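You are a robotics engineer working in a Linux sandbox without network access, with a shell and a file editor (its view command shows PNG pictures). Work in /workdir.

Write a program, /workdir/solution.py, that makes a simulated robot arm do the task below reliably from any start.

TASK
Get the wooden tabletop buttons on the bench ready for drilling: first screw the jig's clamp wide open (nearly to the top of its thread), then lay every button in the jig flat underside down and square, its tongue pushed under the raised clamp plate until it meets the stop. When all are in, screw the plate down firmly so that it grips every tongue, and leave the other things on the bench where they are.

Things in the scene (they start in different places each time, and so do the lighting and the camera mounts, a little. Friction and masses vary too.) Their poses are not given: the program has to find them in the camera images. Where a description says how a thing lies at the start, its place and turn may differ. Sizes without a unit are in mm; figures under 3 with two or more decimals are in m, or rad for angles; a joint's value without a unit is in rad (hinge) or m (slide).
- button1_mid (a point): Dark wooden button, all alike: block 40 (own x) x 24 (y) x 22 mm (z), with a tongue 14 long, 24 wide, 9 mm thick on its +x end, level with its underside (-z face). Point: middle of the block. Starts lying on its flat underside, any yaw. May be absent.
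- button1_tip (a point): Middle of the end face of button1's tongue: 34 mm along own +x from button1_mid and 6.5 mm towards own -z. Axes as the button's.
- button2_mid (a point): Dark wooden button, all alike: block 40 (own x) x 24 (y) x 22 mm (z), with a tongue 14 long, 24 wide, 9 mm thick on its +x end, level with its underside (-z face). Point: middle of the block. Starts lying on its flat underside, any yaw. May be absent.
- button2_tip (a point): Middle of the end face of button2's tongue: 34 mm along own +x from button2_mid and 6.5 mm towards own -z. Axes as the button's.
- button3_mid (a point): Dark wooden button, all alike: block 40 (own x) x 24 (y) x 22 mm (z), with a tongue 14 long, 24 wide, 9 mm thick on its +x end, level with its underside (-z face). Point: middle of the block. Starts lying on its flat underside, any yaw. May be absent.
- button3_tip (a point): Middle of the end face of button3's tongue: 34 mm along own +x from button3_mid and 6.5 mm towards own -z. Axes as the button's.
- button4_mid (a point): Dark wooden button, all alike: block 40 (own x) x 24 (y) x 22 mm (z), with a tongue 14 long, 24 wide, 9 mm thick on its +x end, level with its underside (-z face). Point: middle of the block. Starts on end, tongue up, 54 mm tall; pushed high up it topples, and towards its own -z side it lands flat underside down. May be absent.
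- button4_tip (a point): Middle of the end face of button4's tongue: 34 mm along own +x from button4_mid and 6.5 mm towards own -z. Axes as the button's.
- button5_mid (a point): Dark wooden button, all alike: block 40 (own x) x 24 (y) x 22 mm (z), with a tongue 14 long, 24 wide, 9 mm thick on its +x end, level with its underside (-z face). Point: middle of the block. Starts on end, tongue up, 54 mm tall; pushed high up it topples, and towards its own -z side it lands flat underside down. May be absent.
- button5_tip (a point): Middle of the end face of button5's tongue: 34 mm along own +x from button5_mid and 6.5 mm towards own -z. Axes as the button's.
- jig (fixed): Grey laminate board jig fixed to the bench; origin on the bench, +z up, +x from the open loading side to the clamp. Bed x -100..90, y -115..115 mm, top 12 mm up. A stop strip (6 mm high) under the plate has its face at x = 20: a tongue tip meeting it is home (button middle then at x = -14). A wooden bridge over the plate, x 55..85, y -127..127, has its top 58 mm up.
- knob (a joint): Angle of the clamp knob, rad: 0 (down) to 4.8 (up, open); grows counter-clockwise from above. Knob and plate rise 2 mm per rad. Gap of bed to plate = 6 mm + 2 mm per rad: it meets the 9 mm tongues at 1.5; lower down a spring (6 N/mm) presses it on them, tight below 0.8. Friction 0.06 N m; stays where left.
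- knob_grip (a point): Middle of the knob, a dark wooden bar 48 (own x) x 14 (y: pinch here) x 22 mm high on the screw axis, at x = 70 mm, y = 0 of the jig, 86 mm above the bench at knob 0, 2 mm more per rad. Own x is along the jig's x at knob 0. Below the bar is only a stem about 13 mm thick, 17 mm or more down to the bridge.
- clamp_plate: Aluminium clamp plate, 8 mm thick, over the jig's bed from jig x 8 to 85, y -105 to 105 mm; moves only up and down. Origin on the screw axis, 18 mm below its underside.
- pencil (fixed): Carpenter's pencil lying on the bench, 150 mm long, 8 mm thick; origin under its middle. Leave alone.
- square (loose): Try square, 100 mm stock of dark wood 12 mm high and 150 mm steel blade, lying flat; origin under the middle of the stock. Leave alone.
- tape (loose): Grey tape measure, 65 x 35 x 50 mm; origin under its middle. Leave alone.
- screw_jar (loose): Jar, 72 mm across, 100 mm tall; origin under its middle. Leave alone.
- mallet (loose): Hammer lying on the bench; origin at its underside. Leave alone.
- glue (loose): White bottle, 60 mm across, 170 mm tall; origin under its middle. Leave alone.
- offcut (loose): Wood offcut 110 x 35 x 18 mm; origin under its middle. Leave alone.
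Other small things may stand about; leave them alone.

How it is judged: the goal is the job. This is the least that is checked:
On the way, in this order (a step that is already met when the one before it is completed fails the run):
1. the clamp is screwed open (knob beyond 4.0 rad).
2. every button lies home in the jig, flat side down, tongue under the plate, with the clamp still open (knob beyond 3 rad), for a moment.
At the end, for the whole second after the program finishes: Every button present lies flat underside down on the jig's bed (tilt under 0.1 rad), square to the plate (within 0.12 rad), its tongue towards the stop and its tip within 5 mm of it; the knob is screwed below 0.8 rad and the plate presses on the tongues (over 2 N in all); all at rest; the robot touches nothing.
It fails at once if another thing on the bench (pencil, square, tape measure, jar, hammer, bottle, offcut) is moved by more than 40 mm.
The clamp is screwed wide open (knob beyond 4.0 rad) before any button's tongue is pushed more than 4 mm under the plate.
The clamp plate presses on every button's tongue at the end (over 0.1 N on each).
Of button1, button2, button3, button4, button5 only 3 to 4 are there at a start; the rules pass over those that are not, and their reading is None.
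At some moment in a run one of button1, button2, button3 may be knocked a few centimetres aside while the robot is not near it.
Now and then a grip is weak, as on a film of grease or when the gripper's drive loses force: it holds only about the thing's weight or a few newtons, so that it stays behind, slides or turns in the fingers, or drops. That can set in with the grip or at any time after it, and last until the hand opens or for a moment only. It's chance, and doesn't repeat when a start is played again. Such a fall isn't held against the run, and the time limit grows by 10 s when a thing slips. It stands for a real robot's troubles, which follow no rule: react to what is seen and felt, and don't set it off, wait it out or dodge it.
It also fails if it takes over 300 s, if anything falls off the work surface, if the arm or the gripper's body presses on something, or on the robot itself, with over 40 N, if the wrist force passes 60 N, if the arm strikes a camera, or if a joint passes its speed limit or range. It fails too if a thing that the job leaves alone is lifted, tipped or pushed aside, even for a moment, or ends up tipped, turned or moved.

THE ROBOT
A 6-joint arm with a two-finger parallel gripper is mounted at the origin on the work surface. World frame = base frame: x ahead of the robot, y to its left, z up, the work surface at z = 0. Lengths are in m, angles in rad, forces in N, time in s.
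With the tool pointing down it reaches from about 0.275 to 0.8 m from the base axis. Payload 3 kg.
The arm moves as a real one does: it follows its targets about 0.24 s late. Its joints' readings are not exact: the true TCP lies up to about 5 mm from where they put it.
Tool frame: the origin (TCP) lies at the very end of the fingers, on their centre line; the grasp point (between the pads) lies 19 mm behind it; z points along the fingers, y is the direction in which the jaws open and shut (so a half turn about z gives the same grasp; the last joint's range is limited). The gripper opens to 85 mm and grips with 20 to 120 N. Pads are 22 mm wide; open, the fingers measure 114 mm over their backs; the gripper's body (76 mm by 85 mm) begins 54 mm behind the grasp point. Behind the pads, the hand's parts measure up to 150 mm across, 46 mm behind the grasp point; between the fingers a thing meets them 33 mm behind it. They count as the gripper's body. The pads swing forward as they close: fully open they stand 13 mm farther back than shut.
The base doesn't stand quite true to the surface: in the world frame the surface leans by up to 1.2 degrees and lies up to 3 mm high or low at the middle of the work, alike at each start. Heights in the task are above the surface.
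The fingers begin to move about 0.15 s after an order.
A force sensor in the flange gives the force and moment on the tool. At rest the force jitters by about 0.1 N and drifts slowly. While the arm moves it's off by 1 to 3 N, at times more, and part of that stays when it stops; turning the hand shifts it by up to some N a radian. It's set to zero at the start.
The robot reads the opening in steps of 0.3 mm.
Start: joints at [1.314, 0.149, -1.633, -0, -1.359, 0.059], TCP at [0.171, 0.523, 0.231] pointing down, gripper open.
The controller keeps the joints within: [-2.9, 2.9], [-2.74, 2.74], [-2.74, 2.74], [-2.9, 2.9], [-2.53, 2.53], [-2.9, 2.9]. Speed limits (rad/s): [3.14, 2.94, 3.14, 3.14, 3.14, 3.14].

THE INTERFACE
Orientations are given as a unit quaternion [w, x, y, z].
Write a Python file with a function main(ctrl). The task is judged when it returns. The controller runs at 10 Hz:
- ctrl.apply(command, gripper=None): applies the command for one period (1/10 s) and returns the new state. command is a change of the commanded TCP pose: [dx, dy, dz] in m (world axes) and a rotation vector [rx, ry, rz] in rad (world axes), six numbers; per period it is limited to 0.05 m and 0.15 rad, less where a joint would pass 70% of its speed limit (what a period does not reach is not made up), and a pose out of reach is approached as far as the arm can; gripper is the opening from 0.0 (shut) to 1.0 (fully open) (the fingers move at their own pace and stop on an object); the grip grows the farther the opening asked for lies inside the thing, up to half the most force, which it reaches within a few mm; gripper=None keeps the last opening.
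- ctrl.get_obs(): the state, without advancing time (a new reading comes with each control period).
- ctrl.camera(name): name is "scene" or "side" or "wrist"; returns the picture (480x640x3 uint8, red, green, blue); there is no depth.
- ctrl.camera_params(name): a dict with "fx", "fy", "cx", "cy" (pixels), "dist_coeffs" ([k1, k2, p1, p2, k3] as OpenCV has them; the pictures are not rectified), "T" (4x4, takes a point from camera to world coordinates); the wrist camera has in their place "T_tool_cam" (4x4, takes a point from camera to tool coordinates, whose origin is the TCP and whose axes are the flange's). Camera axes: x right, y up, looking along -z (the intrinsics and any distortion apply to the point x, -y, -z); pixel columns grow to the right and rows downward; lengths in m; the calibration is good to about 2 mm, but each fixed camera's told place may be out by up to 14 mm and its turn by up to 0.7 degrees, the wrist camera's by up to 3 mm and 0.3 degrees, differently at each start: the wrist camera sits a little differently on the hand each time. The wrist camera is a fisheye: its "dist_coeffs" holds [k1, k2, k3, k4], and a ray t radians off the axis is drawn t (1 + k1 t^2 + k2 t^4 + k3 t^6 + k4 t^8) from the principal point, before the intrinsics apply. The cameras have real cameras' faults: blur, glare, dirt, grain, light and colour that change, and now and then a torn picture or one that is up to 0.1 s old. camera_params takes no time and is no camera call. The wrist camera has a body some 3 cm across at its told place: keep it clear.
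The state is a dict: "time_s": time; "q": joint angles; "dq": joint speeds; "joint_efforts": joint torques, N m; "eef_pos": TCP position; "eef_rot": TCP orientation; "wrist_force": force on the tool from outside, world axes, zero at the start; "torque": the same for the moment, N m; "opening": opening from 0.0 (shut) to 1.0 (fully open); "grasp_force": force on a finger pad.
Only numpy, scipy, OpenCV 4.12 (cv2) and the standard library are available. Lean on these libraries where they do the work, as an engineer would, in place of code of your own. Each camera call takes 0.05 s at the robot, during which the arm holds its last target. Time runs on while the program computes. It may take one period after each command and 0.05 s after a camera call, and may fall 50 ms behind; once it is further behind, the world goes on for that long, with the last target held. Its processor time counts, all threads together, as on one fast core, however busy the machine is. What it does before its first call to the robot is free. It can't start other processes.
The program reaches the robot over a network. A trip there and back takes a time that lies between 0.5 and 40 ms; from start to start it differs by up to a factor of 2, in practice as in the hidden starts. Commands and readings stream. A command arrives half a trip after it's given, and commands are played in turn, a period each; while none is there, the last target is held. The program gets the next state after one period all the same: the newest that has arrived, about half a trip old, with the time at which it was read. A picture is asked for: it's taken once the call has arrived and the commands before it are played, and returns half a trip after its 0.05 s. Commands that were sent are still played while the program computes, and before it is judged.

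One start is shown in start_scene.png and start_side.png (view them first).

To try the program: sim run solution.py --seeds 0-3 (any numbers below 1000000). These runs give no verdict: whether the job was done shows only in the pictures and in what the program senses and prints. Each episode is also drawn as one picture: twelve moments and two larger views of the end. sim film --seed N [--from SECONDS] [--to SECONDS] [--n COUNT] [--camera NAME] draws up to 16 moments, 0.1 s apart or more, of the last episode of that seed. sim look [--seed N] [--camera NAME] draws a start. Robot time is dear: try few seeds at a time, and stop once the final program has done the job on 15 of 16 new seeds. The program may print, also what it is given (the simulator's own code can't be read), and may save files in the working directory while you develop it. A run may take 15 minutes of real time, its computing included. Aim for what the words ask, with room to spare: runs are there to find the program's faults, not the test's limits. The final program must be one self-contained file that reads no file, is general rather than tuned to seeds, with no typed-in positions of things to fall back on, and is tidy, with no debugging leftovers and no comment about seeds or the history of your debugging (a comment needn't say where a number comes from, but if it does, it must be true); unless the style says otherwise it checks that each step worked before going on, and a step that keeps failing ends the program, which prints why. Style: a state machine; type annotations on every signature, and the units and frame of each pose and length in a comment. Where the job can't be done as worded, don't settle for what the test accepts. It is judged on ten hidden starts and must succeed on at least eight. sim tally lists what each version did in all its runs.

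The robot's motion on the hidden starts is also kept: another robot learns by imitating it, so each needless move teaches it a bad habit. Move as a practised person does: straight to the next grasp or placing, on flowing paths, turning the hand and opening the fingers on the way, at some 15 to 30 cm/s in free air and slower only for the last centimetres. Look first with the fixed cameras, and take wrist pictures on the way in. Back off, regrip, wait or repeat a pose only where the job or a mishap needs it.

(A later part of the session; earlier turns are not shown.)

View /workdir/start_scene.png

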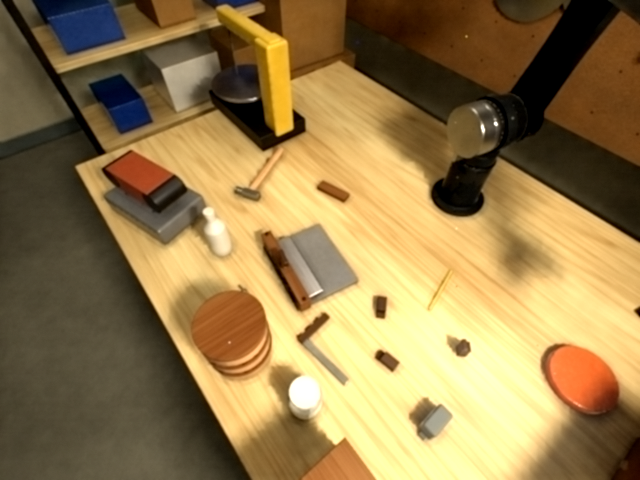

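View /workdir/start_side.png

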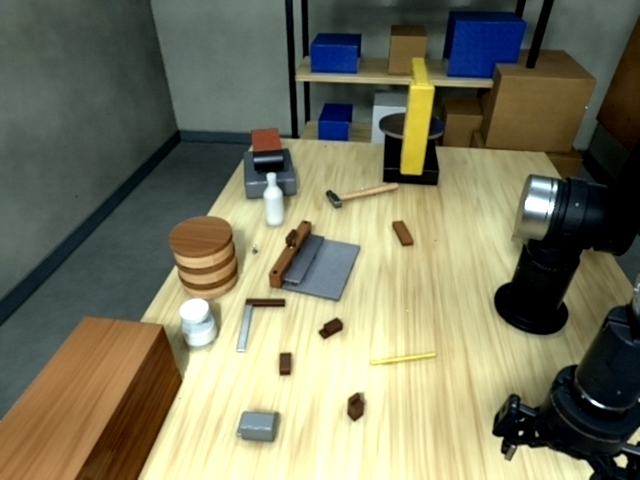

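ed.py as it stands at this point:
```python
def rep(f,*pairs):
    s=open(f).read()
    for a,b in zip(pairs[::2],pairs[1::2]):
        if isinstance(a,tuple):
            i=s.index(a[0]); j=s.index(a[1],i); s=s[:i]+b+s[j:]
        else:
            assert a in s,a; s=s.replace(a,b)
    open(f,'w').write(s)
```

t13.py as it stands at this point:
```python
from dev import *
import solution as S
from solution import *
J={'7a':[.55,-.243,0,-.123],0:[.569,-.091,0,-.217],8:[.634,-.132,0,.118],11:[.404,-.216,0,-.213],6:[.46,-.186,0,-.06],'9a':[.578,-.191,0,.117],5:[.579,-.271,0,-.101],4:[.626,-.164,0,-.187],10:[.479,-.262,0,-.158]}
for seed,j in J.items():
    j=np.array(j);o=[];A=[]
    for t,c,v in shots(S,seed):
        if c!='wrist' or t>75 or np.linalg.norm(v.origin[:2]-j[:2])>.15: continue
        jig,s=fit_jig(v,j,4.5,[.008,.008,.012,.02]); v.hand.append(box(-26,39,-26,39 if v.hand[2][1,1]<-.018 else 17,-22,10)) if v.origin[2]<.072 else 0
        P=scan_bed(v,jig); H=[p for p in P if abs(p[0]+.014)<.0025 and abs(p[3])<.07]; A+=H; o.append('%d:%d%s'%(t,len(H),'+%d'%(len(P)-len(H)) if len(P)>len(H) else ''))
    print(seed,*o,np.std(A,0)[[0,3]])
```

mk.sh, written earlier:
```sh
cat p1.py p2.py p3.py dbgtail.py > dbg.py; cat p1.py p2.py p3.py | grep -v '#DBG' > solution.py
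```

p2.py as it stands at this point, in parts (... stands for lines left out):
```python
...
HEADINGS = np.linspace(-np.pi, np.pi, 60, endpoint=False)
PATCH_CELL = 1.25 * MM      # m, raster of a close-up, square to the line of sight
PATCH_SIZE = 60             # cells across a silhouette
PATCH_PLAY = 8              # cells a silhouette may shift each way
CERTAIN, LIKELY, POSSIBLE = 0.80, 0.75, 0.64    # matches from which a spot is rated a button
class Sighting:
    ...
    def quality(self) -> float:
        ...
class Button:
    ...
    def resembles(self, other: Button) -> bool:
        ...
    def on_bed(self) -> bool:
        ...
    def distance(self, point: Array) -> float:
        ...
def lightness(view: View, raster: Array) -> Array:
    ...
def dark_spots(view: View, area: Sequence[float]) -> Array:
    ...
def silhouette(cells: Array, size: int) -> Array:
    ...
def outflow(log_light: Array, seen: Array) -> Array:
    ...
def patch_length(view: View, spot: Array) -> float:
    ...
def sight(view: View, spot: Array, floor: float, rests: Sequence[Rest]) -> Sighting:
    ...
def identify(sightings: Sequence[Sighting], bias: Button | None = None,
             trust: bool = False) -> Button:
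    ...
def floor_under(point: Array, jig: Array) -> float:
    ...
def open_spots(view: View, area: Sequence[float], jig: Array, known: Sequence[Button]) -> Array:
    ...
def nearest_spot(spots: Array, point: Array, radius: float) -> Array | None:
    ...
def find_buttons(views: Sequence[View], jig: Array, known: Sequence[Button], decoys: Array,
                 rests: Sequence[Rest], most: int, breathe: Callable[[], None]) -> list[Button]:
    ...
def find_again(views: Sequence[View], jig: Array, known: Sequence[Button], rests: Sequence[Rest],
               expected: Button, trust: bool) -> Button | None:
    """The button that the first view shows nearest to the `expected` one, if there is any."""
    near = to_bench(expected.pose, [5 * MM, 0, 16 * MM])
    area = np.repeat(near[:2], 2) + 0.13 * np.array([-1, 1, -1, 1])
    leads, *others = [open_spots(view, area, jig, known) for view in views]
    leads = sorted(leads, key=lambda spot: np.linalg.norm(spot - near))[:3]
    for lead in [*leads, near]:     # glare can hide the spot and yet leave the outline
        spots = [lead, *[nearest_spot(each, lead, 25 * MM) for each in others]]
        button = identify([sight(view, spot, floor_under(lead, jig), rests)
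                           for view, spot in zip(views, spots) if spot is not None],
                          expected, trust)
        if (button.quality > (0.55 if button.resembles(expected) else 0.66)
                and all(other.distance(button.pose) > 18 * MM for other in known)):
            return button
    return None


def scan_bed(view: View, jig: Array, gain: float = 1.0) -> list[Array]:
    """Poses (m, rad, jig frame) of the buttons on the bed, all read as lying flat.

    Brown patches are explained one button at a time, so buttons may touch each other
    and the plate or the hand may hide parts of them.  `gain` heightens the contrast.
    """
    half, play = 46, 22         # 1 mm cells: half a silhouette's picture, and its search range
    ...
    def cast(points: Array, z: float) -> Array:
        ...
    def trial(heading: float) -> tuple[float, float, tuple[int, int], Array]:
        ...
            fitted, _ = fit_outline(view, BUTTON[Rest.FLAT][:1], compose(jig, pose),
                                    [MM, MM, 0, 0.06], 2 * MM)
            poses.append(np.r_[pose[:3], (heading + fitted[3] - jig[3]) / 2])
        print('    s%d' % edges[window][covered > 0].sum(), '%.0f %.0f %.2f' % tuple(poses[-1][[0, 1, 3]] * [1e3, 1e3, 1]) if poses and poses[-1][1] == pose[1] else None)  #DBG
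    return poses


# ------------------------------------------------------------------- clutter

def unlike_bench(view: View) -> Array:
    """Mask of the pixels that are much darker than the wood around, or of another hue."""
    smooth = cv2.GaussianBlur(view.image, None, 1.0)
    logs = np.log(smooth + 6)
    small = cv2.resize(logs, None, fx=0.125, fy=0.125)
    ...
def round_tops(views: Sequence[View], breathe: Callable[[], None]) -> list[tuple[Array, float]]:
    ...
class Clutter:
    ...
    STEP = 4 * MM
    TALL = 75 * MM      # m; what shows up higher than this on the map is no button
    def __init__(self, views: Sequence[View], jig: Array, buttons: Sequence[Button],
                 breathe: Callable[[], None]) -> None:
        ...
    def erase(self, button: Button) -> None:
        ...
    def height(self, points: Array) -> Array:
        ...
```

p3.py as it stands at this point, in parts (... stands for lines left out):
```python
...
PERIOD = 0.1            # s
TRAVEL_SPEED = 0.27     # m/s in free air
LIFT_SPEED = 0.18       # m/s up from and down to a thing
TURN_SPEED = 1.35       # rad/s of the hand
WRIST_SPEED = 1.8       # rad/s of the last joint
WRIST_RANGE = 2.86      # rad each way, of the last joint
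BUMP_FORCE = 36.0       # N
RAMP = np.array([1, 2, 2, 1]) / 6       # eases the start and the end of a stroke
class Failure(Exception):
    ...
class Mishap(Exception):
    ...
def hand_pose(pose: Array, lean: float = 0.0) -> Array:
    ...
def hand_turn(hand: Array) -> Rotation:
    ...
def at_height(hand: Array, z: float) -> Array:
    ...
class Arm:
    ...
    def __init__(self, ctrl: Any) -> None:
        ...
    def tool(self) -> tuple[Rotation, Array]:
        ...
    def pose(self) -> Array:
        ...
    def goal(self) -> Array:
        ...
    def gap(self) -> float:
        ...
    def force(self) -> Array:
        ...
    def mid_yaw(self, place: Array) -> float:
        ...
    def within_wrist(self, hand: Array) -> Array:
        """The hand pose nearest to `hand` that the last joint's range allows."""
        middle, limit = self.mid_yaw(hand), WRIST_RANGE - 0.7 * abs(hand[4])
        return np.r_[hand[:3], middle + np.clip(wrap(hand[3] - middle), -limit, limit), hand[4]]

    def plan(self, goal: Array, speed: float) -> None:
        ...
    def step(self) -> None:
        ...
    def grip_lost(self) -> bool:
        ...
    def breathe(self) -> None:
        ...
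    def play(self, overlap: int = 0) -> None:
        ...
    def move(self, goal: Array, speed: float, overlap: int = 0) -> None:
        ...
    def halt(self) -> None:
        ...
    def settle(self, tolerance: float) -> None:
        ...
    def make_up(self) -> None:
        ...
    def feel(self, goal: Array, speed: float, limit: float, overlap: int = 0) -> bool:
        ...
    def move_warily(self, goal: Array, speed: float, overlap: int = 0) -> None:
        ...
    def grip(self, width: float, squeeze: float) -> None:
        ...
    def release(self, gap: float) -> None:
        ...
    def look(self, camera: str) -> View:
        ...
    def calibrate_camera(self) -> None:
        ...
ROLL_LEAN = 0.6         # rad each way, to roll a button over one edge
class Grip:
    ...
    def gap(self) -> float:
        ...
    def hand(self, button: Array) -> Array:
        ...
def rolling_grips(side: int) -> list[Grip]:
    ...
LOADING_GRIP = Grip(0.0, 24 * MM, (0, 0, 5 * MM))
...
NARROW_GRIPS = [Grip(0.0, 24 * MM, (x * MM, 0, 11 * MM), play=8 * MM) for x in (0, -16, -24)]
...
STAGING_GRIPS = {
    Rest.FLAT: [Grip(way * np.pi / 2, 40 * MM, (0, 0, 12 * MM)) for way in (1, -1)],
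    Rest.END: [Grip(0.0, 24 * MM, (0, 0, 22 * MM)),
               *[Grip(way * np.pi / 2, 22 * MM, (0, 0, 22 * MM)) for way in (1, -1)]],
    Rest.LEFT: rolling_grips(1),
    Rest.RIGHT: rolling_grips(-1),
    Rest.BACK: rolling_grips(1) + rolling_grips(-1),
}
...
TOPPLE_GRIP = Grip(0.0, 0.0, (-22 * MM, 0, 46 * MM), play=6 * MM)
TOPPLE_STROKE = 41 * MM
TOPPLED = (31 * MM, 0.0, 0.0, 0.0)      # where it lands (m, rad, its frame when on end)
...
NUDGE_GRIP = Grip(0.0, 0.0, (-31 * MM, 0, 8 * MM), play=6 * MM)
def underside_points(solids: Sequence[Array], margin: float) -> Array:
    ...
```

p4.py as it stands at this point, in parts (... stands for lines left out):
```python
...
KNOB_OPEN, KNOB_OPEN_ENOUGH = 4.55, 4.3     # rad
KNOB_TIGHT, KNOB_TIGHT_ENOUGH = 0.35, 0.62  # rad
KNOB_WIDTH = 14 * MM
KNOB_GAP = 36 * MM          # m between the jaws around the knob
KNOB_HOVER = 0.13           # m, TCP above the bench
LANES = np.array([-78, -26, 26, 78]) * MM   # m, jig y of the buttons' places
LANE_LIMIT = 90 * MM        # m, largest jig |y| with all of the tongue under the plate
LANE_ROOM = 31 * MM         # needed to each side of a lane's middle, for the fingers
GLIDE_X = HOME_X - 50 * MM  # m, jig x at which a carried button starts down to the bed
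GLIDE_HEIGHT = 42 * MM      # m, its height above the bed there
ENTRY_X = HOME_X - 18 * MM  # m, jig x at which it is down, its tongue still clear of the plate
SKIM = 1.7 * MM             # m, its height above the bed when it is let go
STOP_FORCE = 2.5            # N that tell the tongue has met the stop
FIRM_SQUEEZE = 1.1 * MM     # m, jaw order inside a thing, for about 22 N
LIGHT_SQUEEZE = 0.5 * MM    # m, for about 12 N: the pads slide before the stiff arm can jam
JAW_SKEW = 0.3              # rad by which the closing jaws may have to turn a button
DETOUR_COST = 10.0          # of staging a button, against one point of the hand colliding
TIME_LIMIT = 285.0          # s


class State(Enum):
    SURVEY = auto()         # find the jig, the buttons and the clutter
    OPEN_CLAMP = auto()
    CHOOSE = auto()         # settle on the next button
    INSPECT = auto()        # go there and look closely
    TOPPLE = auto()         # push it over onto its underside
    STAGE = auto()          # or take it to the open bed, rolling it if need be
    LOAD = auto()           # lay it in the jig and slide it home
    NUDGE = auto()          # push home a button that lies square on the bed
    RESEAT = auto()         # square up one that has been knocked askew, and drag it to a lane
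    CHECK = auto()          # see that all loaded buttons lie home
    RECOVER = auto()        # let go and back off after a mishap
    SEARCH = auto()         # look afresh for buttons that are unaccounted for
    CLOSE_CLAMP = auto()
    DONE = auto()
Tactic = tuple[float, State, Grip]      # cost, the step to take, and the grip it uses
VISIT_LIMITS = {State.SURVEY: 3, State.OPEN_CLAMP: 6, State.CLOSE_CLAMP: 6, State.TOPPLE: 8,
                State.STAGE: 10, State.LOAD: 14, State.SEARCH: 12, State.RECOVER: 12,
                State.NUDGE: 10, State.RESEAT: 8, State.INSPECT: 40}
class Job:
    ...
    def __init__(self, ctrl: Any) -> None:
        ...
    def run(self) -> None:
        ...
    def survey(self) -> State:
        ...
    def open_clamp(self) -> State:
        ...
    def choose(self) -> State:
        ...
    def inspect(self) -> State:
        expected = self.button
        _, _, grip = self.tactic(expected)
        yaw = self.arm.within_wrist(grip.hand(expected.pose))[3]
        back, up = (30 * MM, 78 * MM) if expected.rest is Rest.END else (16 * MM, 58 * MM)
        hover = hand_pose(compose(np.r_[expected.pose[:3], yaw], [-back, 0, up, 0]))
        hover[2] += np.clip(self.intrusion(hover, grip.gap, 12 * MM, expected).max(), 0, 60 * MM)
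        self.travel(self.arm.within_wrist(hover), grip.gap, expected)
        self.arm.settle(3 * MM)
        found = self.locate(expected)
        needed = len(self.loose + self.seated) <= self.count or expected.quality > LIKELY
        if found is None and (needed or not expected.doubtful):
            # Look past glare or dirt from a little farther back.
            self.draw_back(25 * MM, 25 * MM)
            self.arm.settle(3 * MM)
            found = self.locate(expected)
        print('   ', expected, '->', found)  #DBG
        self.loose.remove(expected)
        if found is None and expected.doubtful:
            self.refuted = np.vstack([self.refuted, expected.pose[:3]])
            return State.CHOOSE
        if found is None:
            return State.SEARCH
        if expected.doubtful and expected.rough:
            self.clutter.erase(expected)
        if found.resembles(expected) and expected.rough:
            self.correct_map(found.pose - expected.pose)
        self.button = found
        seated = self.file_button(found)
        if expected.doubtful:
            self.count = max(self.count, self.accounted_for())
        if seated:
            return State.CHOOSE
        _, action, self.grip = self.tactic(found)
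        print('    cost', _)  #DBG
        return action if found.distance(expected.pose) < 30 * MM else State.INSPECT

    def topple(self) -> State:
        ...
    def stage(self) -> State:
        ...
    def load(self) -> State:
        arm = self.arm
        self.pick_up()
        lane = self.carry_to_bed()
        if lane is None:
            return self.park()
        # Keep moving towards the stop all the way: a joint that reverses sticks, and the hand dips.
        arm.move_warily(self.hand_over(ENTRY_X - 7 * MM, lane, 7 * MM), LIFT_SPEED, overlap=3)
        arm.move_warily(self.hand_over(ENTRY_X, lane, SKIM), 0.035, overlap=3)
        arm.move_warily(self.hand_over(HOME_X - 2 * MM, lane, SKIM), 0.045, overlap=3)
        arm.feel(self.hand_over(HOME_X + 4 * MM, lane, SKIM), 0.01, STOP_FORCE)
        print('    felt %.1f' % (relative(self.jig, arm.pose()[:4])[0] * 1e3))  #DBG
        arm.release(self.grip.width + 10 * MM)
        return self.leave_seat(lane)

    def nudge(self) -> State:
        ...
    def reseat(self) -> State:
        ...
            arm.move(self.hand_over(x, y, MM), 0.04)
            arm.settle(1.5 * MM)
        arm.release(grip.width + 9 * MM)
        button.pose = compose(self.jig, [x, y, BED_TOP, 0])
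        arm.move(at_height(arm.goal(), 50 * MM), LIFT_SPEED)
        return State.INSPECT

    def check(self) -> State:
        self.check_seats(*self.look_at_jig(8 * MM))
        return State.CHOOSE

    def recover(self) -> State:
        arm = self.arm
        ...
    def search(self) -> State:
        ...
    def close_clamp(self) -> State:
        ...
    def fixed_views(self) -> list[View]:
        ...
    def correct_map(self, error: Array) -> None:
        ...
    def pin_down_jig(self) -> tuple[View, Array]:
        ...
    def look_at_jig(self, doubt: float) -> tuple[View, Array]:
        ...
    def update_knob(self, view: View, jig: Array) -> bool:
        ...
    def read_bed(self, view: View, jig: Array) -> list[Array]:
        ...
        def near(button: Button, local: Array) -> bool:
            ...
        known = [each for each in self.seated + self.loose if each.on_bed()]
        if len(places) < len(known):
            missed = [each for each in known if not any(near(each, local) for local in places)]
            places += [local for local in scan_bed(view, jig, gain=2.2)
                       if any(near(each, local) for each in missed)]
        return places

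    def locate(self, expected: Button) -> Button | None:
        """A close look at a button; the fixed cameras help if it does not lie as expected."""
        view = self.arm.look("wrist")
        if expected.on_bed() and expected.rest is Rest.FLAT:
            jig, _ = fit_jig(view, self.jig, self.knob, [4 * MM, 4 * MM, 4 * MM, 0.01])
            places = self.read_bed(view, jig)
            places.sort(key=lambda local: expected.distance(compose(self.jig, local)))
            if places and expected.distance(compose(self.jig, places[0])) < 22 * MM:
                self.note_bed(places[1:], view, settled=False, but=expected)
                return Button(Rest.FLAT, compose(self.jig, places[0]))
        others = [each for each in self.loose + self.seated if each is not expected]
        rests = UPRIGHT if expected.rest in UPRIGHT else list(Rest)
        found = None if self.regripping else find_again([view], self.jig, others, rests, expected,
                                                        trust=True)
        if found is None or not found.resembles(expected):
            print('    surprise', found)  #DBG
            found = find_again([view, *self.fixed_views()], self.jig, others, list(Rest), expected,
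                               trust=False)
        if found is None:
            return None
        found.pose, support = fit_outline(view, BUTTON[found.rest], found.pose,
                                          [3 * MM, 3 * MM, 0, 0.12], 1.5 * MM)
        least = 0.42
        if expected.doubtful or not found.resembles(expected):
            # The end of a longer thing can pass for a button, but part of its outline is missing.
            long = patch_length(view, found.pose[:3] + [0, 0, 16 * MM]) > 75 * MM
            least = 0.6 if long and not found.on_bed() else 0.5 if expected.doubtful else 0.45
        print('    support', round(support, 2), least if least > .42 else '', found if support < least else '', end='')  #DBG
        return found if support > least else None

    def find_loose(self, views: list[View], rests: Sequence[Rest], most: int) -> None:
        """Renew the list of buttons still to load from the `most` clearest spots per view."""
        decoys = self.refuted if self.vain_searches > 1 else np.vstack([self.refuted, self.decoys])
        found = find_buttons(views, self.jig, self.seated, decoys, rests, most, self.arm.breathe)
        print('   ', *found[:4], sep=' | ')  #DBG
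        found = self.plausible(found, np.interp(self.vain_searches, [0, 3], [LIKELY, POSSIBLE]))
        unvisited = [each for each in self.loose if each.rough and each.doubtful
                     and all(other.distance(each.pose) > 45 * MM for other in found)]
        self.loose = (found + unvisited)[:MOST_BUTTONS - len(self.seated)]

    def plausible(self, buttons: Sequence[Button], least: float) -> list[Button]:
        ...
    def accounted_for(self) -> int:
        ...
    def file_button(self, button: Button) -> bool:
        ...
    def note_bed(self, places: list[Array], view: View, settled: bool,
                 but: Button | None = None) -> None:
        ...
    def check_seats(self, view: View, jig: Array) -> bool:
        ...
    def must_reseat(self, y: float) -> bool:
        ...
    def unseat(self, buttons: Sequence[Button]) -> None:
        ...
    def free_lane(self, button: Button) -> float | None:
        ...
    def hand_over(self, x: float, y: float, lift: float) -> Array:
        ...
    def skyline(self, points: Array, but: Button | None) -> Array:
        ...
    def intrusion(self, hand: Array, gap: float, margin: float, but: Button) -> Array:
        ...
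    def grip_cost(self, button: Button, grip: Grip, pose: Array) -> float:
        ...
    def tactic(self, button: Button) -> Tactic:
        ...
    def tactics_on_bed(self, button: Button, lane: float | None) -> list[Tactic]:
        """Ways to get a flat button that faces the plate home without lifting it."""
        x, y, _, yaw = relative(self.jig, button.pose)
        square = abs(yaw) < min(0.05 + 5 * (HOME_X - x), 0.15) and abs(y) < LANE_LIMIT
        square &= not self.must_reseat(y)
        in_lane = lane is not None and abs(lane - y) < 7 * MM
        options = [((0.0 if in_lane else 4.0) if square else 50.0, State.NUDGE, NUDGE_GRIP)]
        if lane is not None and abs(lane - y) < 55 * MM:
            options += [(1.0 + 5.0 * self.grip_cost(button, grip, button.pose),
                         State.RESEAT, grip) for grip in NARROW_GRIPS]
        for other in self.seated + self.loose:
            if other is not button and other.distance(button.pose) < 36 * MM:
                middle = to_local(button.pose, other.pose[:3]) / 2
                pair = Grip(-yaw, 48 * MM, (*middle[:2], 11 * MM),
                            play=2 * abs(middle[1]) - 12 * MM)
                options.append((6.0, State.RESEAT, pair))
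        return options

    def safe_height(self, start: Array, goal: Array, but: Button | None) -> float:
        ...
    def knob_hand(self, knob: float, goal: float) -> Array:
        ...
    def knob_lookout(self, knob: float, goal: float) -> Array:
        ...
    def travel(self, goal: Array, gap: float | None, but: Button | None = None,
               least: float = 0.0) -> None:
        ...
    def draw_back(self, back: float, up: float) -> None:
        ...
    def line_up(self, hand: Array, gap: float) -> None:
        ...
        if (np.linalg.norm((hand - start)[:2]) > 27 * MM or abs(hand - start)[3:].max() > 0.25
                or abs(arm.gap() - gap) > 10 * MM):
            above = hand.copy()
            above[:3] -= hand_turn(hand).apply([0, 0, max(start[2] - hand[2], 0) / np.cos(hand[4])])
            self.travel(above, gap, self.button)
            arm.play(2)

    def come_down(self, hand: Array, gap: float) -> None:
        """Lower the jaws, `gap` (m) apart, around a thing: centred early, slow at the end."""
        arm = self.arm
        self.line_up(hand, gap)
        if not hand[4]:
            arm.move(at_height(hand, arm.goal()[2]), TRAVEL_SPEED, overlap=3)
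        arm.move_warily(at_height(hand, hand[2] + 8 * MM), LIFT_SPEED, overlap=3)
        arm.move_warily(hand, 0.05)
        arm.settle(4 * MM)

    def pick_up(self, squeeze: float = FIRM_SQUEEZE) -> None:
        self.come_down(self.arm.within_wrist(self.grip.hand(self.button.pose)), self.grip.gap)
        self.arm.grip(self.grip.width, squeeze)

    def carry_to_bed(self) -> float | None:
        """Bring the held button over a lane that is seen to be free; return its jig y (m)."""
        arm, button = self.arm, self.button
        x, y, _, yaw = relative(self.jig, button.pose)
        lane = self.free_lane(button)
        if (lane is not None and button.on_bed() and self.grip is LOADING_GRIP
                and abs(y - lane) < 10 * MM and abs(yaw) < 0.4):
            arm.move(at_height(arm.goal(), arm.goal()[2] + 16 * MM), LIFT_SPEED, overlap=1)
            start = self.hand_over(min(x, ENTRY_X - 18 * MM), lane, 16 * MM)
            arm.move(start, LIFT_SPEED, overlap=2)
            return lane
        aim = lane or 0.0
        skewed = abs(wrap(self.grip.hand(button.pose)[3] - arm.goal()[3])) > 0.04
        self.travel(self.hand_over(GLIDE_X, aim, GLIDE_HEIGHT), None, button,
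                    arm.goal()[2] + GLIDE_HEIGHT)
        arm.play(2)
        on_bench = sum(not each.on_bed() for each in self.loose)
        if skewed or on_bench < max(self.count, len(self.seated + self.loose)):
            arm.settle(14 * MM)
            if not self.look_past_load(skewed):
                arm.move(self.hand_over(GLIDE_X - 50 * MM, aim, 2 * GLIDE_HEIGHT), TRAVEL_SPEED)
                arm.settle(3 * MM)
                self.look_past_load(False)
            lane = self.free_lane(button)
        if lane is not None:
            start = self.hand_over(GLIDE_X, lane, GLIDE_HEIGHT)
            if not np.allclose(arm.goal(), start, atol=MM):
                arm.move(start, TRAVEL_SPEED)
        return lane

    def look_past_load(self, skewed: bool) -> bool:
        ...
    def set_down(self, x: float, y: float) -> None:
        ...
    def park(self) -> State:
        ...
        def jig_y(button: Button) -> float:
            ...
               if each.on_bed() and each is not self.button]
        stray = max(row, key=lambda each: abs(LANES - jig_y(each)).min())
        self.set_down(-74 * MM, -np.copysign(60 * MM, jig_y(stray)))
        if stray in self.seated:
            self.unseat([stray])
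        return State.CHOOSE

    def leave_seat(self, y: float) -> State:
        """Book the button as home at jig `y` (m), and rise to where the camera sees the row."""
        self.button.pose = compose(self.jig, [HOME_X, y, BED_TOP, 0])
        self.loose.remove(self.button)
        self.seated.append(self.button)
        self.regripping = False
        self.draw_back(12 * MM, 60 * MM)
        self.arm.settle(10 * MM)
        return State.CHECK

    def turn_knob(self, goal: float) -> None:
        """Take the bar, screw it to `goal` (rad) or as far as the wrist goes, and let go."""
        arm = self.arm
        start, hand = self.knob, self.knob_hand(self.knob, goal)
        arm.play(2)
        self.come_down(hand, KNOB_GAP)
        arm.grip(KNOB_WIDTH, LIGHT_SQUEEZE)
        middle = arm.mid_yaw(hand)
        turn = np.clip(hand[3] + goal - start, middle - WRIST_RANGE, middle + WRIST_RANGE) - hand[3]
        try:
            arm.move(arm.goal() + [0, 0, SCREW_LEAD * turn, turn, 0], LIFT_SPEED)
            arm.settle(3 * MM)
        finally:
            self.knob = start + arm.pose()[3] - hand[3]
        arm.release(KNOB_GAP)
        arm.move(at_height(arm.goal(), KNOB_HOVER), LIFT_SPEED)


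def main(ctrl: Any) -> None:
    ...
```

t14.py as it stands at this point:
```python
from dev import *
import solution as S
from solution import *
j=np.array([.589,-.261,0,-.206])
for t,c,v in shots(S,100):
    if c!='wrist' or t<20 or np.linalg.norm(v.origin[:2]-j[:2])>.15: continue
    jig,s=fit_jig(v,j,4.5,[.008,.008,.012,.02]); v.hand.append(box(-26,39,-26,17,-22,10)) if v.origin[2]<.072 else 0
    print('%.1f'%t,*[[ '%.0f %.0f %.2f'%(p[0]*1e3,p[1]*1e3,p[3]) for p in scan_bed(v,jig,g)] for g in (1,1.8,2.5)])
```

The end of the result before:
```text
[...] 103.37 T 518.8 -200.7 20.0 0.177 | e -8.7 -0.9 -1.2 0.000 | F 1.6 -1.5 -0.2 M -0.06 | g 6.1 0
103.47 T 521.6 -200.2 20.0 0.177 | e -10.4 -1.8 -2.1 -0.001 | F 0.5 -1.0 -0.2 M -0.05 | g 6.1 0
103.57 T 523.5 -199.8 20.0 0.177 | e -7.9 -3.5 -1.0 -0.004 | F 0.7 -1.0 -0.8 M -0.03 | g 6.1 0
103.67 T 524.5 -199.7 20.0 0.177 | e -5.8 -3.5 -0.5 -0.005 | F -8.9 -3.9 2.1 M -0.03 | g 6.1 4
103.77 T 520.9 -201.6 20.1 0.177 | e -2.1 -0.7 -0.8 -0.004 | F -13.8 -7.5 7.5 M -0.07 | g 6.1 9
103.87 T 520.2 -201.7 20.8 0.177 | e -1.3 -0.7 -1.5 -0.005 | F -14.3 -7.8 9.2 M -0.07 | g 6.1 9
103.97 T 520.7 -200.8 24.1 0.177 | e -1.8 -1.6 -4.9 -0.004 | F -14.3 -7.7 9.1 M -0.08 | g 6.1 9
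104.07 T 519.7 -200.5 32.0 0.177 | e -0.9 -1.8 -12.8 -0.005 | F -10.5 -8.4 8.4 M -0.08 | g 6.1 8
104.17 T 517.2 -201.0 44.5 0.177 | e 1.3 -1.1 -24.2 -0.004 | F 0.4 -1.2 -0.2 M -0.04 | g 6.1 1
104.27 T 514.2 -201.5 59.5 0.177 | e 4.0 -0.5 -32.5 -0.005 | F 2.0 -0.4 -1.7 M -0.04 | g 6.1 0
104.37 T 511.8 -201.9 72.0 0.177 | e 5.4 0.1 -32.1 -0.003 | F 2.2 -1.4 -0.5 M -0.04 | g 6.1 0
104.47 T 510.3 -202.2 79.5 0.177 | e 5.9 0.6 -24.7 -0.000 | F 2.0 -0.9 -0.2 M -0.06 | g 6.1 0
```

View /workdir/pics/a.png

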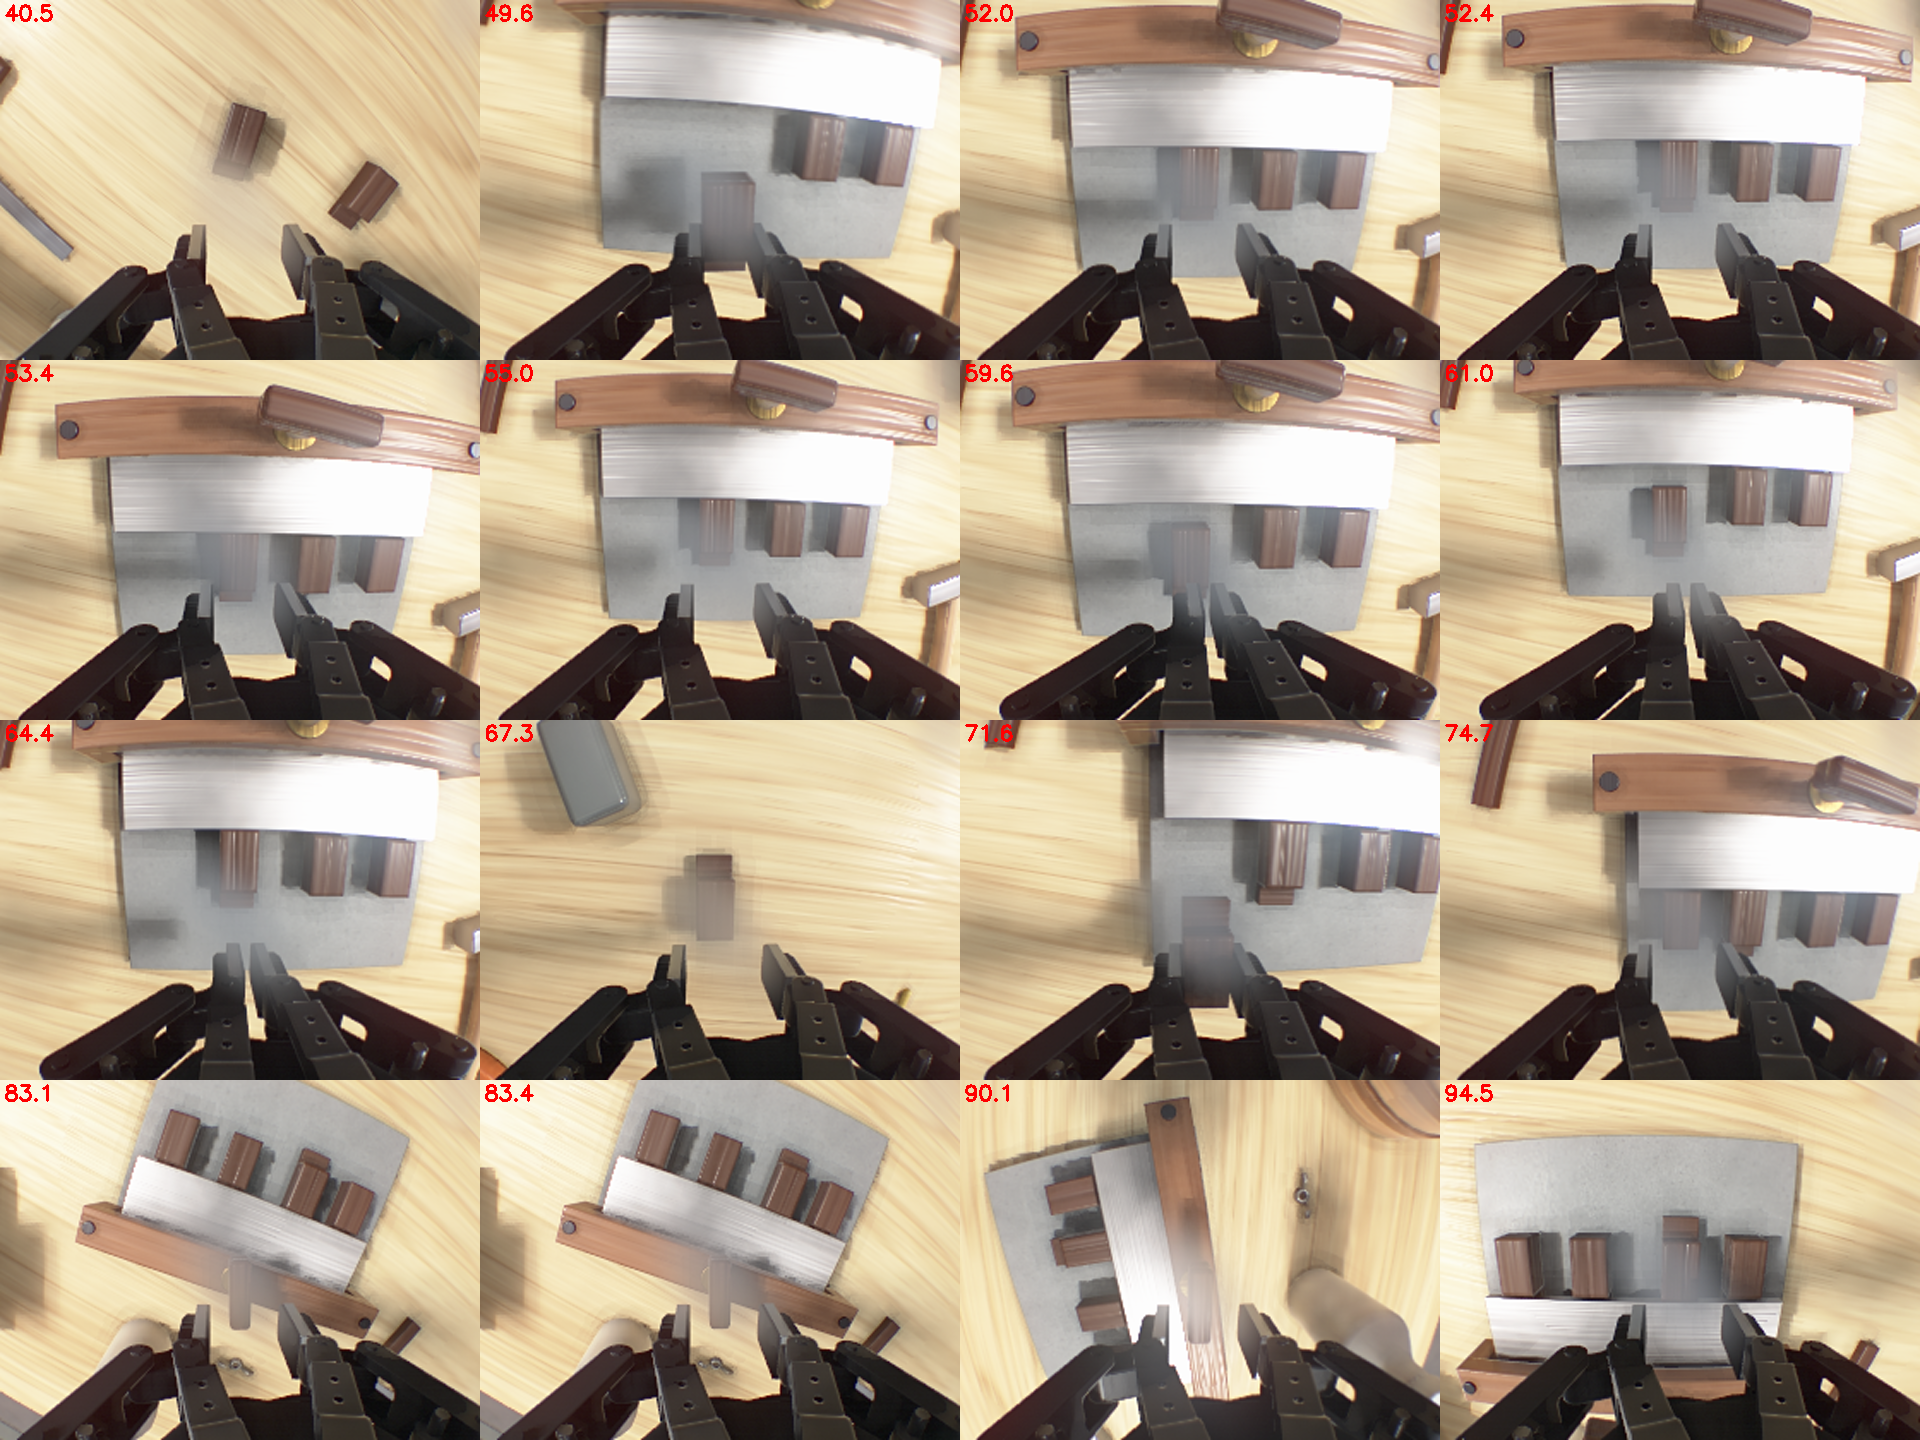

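```bash
cd /workdir && cat > e.py <<'E'
from ed import rep
rep('p2.py',
('''        if (button.quality > (0.55 if''','''def scan_bed'''),
'''        if button.quality < 0.55 or any(each.distance(button.pose) < 18 * MM for each in known):
            continue
        button.pose, support = fit_outline(views[0], BUTTON[button.rest], button.pose,
                                           [3 * MM, 3 * MM, 0, 0.12], 1.5 * MM)
        needed = least_support
        if expected.doubtful or not button.resembles(expected):
            # The end of a longer thing can pass for a button, but part of its outline is missing.
            long = not button.on_bed() and patch_length(views[0], lead) > 75 * MM
            needed = max(needed, 1.18 - button.quality, 0.6 if long else 0.47)
        print('    support %.2f/%.2f' % (support, needed), end='')  #DBG
        if support > needed:
            return button
    return None


''',
'''               expected: Button, trust: bool) -> Button | None:
    """The button that the first view shows nearest to the `expected` one, if there is any."""
''','''               expected: Button, trust: bool, least_support: float) -> Button | None:
    """The button that the first view shows nearest to the `expected` one, if there is any.

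    The mean edge strength along its outline must be over `least_support`.
    """
''',
('def scan_bed','# ------------------------------------------------------------------- clutter'),
'''def cast(eye: Array, points: Array, z: float) -> Array:
    """Points carried along their lines of sight from `eye` to height `z` (m, all in one frame)."""
    return eye + (points - eye) * (z - eye[2]) / (points - eye)[..., 2:]


def cover_patches(raster: Array, eye: Array, area: Array, edges: Array, over_bed: Array,
                  headings: Array) -> tuple[float, list[Array]]:
    """Explain the evidence on a 1 mm raster (m, jig) seen from `eye` one flat button at a time.

    Returns the total score and the buttons' poses (m, rad, jig frame).
    """
    half, play = 46, 22         # cells: half a silhouette's picture, and its search range
    reach = half + play

    def trial(heading: float) -> tuple[float, float, tuple[int, int], Array]:
        """Best score at a heading near the current patch, with its shift and corners (cells)."""
        middle = raster[row, column]
        model = to_bench(np.r_[middle[:2], BED_TOP, heading], BUTTON_CORNERS[Rest.FLAT])
        cells = (cast(eye, model, middle[2]) - middle)[:, :2] / MM
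        shape = np.float32(silhouette(cells, 2 * half + 1) / 255)
        _, score, _, shift = cv2.minMaxLoc(cv2.matchTemplate(evidence, shape, cv2.TM_CCORR))
        return score - 200 * min(abs(heading), 1.0) ** 2, heading, shift, cells

    area, edges = np.pad(np.float32(area), reach), np.pad(np.float32(edges), reach)
    total, poses = 0.0, []
    for _ in range(MOST_BUTTONS):
        _, peak, _, (column, row) = cv2.minMaxLoc(
            cv2.blur(area, (19, 17))[reach:-reach, reach:-reach], np.uint8(over_bed))
        if peak < 0.22:
            break
        window = np.s_[row:row + 2 * reach + 1, column:column + 2 * reach + 1]
        evidence = area[window] + edges[window]
        rough = max(map(trial, headings))[1]
        score, heading, shift, cells = max(map(trial, rough + np.linspace(-0.12, 0.12, 9)))
        cells = np.int32(np.rint(cells + shift + half))
        covered = np.zeros(evidence.shape, np.uint8)
        for part, label in ((cells[:8], 1), (cells[8:], 1), (cells[1:8:2], 2)):
            cv2.fillConvexPoly(covered, cv2.convexHull(part.copy()), label)
        area[window][covered == 1] = 0.0        # another button may be hidden behind this one
        area[window][covered == 2] = -1.0       # but none can share its top
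        pose = np.r_[raster[row, column, :2] + (np.array(shift) - play) * MM, BED_TOP, heading]
        if (score > 350 and edges[window][covered > 0].sum() > 100 and pose[0] < 0
                and inside(pose[:2], [BED[:, :2]])):
            total += score
            poses.append(pose)
    return total, poses


def scan_bed(view: View, jig: Array, gain: float = 1.0) -> list[Array]:
    """Poses (m, rad, jig frame) of the buttons on the bed, all read as lying flat.

    They show as brown patches; they may touch each other, and the plate or the hand
    may hide parts of them.  `gain` heightens the contrast.
    """
    raster = plane_grid([-0.125, 0.006, -0.135, 0.135], MM, BED_TOP + 22 * MM)  # m, jig: their tops
    eye = to_local(jig, view.eye)
    seen = ~view.behind_hand(to_bench(jig, raster.reshape(-1, 3))).reshape(raster.shape[:2])
    over_bed = seen & inside(cast(eye, raster, BED_TOP)[..., :2], [BED[:, :2]], -4 * MM)
    if over_bed.sum() < 1000:
        return []
    logs = np.log(cv2.GaussianBlur(view.colours(to_bench(jig, raster)), None, 0.8) + 6)
    hue = logs[..., 0] - logs[..., 1]
    bare = over_bed & (hue < np.percentile(hue[over_bed], 45) + 0.05)
    plane = np.dstack([raster[..., :2], np.ones(seen.shape)])       # for the light's slope
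    logs -= plane @ np.linalg.lstsq(plane[bare][::5], logs[bare][::5], rcond=None)[0]
    redder, darker = gain * (logs[..., 0] - logs[..., 1]), -gain * logs[..., 1]
    brown = ((redder - 0.01) / (0.06 + 0.06 * darker.clip(0))).clip(0, 1)
    brown *= np.where(over_bed, 1.0, ((darker + 0.05) / 0.2).clip(0, 1))    # the bench is red too
    vote = np.maximum(2 * brown, 1.5 * darker.clip(0, 0.4)) - 1     # shade may be a button's side
    evidence = raster, eye, vote * seen, 8 * outflow(-darker - 3 * redder, seen), over_bed
    readings = [cover_patches(*evidence, HEADINGS[::2])]
    if any(abs(pose[3]) > 0.7 for pose in readings[0][1]):      # one crosswise, or two abreast?
        readings.append(cover_patches(*evidence, np.linspace(-0.6, 0.6, 7)))
    _, poses = max(readings, key=lambda reading: reading[0])
    for pose in poses:
        fitted, _ = fit_outline(view, BUTTON[Rest.FLAT][:1], compose(jig, pose),
                                [MM, MM, 0, 0.06], 2 * MM)
        pose[3] = (pose[3] + fitted[3] - jig[3]) / 2
        print('    s0 %.0f %.0f %.2f' % tuple(pose[[0, 1, 3]] * [1e3, 1e3, 1]))  #DBG
    return poses


''')
rep('p3.py','''        """The hand pose nearest to `hand` that the last joint's range allows."""
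''','''        """The hand pose nearest to `hand` that the last joint's range allows.

        Where either end of the range is about as near, the joint stays on its side.
        """
''','''        return np.r_[hand[:3], middle + np.clip(wrap(hand[3] - middle), -limit, limit), hand[4]]
''','''        now = self.goal()[3] - self.mid_yaw(self.goal())
        bias = 0.1 * np.sign(now) * (abs(now) > 2.0)
        turn = np.clip(bias + wrap(hand[3] - middle - bias), -limit, limit)
        return np.r_[hand[:3], middle + turn, hand[4]]
''')
rep('p4.py','JAW_SKEW = 0.3 ','JAW_SKEW = 0.4 ',
'''        found = self.locate(expected)
        needed''','''        found = self.locate(expected, 0.5 if expected.rough and expected.rest is Rest.FLAT else 0.42)
        needed''',
'''        found = self.locate(expected, 0.5 if expected.rough and expected.rest is Rest.FLAT else 0.42)
''','''        may_be_reversed = expected.rough and expected.rest is Rest.FLAT
        found = self.locate(expected, 0.5 if may_be_reversed else 0.42)
''',
'            found = self.locate(expected)\n','            found = self.locate(expected, 0.42)\n',
'def locate(self, expected: Button)','def locate(self, expected: Button, least_support: float)',
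('''        found = None if self.regripping else''','''    def find_loose'''),
'''        if not self.regripping:
            found = find_again([view], self.jig, others, rests, expected, True, least_support)
            if found is not None and found.resembles(expected):
                return found
            print('    surprise', found)  #DBG
        return find_again([view, *self.fixed_views()], self.jig, others, list(Rest), expected,
                          False, least_support)

''',
('''        arm.move_warily(self.hand_over(HOME_X - 2 * MM, lane''','''    def check(self'''),
'''        short = self.push_home(lane, SKIM, 2 * MM)
        arm.release(self.grip.width + 10 * MM)
        return self.leave_seat(lane, short)

    def nudge(self) -> State:
        x, y, _ = to_local(self.jig, self.button.pose[:3])
        self.come_down(self.hand_over(x - 9 * MM, y, 0.0), self.grip.gap, wary=True)
        short = self.push_home(y, 0.0, 4 * MM)
        self.arm.move(self.hand_over(HOME_X - short - 6 * MM, y, 2 * MM), 0.06, overlap=2)
        return self.leave_seat(y, short)

    def reseat(self) -> State:
        arm, button, grip = self.arm, self.button, self.grip
        x, y, _ = to_local(self.jig, button.pose[:3])
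        self.pick_up(LIGHT_SQUEEZE)
        self.to_reseat = [other for other in self.to_reseat if abs(other - y) > 12 * MM]
        # Stay short of the stop: a dragged button rides up in the pads and could land on it.
        x = min(x, HOME_X - 8 * MM - 2 * max(grip.tips[0], 0))
        if grip in NARROW_GRIPS:
            y = self.free_lane(button)
        else:       # a pair, which the jaws have pressed side to side
            side = np.copysign(12 * MM, grip.tips[1])
            self.grip = replace(grip, turn=0.0, tips=(grip.tips[0], side, grip.tips[2]))
            y = np.clip(y + side, 14 * MM - LANE_LIMIT, LANE_LIMIT - 14 * MM) - side
        arm.move(self.hand_over(x, y, MM), 0.04)
        arm.settle(1.5 * MM)
        arm.release(grip.width + 9 * MM)
        button.pose = compose(self.jig, [x, y, BED_TOP, 0])
        arm.move(at_height(arm.goal(), 50 * MM), LIFT_SPEED)
        return State.INSPECT

''',
('''    def leave_seat''','''    def turn_knob'''),
'''    def push_home(self, y: float, lift: float, creep: float) -> float:
        """Slide the button along jig `y`, `lift` over the bed, slowly for the last `creep` (m).

        Returns how far short of home (m) it met resistance.
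        """
        arm, home = self.arm, self.hand_over(HOME_X, y, lift)
        if not arm.feel(self.hand_over(HOME_X - creep, y, lift), 0.042, 9.0, overlap=3):
            arm.feel(self.hand_over(HOME_X + 3.5 * MM, y, lift), 0.008, STOP_FORCE)
        print('    short %.1f' % (-to_local(home, arm.pose()[:3])[0] * 1e3))  #DBG
        return -to_local(home, arm.pose()[:3])[0]

    def leave_seat(self, y: float, short: float) -> State:
        """Rise from a button left at jig `y`, `short` of home (m), so the camera sees the row."""
        button = self.button
        self.regripping = False
        self.draw_back(12 * MM, 60 * MM)
        button.pose = compose(self.jig, [HOME_X, y, BED_TOP, 0])
        alone = all(each is button or each.distance(button.pose) > 38 * MM
                    for each in self.seated + self.loose)
        if alone and 7 * MM < short < 17 * MM:
            print("A button has met the plate with its back end; turning it round.")
            button.pose[3] += np.pi
            self.grip = LOADING_GRIP
            return State.LOAD
        self.loose.remove(button)
        self.seated.append(button)
        self.arm.settle(10 * MM)
        return State.CHECK

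''',
('''    def come_down''','''    def carry_to_bed'''),
'''    def come_down(self, hand: Array, gap: float, wary: bool = False) -> None:
        """Lower the jaws, `gap` (m) apart, around a thing: centred early, slow at the end.

        If `wary`, they are slow enough to stop on the top of another button.
        """
        arm = self.arm
        self.line_up(hand, gap)
        if not hand[4]:
            arm.move(at_height(hand, arm.goal()[2]), TRAVEL_SPEED, overlap=3)
        if wary:
            arm.move_warily(at_height(hand, self.button.pose[2] + 25 * MM), LIFT_SPEED, overlap=1)
        else:
            arm.move_warily(at_height(hand, hand[2] + 8 * MM), LIFT_SPEED, overlap=3)
        arm.move_warily(hand, 0.035 if wary else 0.05)
        arm.settle(4 * MM)

    def pick_up(self, squeeze: float = FIRM_SQUEEZE) -> None:
        hand = self.arm.within_wrist(self.grip.hand(self.button.pose))
        self.come_down(hand, self.grip.gap, wary=self.button.on_bed() or self.regripping)
        self.arm.grip(self.grip.width, squeeze)

''',
'''                pair = Grip(-yaw, 48 * MM, (*middle[:2], 11 * MM),
                            play=2 * abs(middle[1]) - 12 * MM)
''','''                pair = Grip(wrap(other.pose[3] - button.pose[3]) / 2, 48 * MM,
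                            (*middle[:2], 11 * MM), play=2 * abs(middle[1]) - 12 * MM)
''')
E
python3 e.py; sh mk.sh; python3 t13.py; sed -i 's/j=np.array(.*/j=np.array([.595,-.182,0,.208])/; s/shots(S,100)/shots(S,"329a")/; s/(1,1.8,2.5)/(1,)/' t14.py; python3 t14.py
```

```text
7a 4:0 11:0 24:0+1 25:0+1 28:0 36:0+1 37:0+1 38:0 45:0 52:0+1 57:1 67:1 70:2 [0.0004 0.0072]
0 4:0 10:0 18:1 27:1 30:2 37:2 40:3 47:3 50:4 58:4 [0.0006 0.0116]
8 4:0 11:0 20:1 28:1 31:2 39:2 42:3 50:3 53:4 61:4 [0.0005 0.0166]
11 4:0 11:0 20:1 28:1 31:2 44:2 47:3 54:3 57:2+1 59:3+1 64:4 72:4 [0.0004 0.0204]
6 4:0 10:0 19:1 28:0+1 31:1+1 33:1 37:1 41:2 50:2 53:3 61:3 [0.0006 0.0203]
9a 4:0 11:0 22:1 31:1 34:2 40:1 44:2+1 49:3 58:3 58:3 65:2 65:2 66:2 73:3 73:3 [0.0003 0.0184]
5 4:0 11:0 22:1 30:1 33:2 42:2 45:3 53:0 57:3+1 62:4 71:4 [0.0005 0.0082]
4 4:0 11:0 19:1 27:1 30:2 38:2 41:3 50:3 53:4 61:4 [0.0005 0.0142]
10 4:0 10:0 21:1 29:1 32:2 42:2 46:2+1 51:3 59:3 [0.0005 0.0131]
21.1 ['-14 -79 0.01']
28.9 ['-14 -79 0.01']
31.9 ['-14 -79 0.01', '-14 -27 0.01']
40.7 []
41.9 ['-36 -67 0.14', '-17 -84 0.22']
45.5 ['-37 -66 0.11', '-14 26 0.02', '-16 -83 0.09']
47.0 ['-29 -87 0.15']
50.9 ['-17 -65 0.14', '-14 26 0.01', '-16 -88 0.17']
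51.3 ['-18 -65 0.15', '-14 26 -0.00', '-16 -88 0.20']
51.6 ['-17 -79 0.19', '-14 26 0.00', '-17 -59 0.18']
52.3 ['-17 -65 0.08', '-14 26 0.00', '-16 -88 0.19']
53.5 ['-16 -86 0.16', '-17 -59 0.17', '-14 26 0.02']
54.9 ['-16 -86 0.16', '-17 -60 0.18', '-14 26 0.02']
56.1 ['-11 -65 -1.39']
59.0 ['-17 -85 0.13']
```

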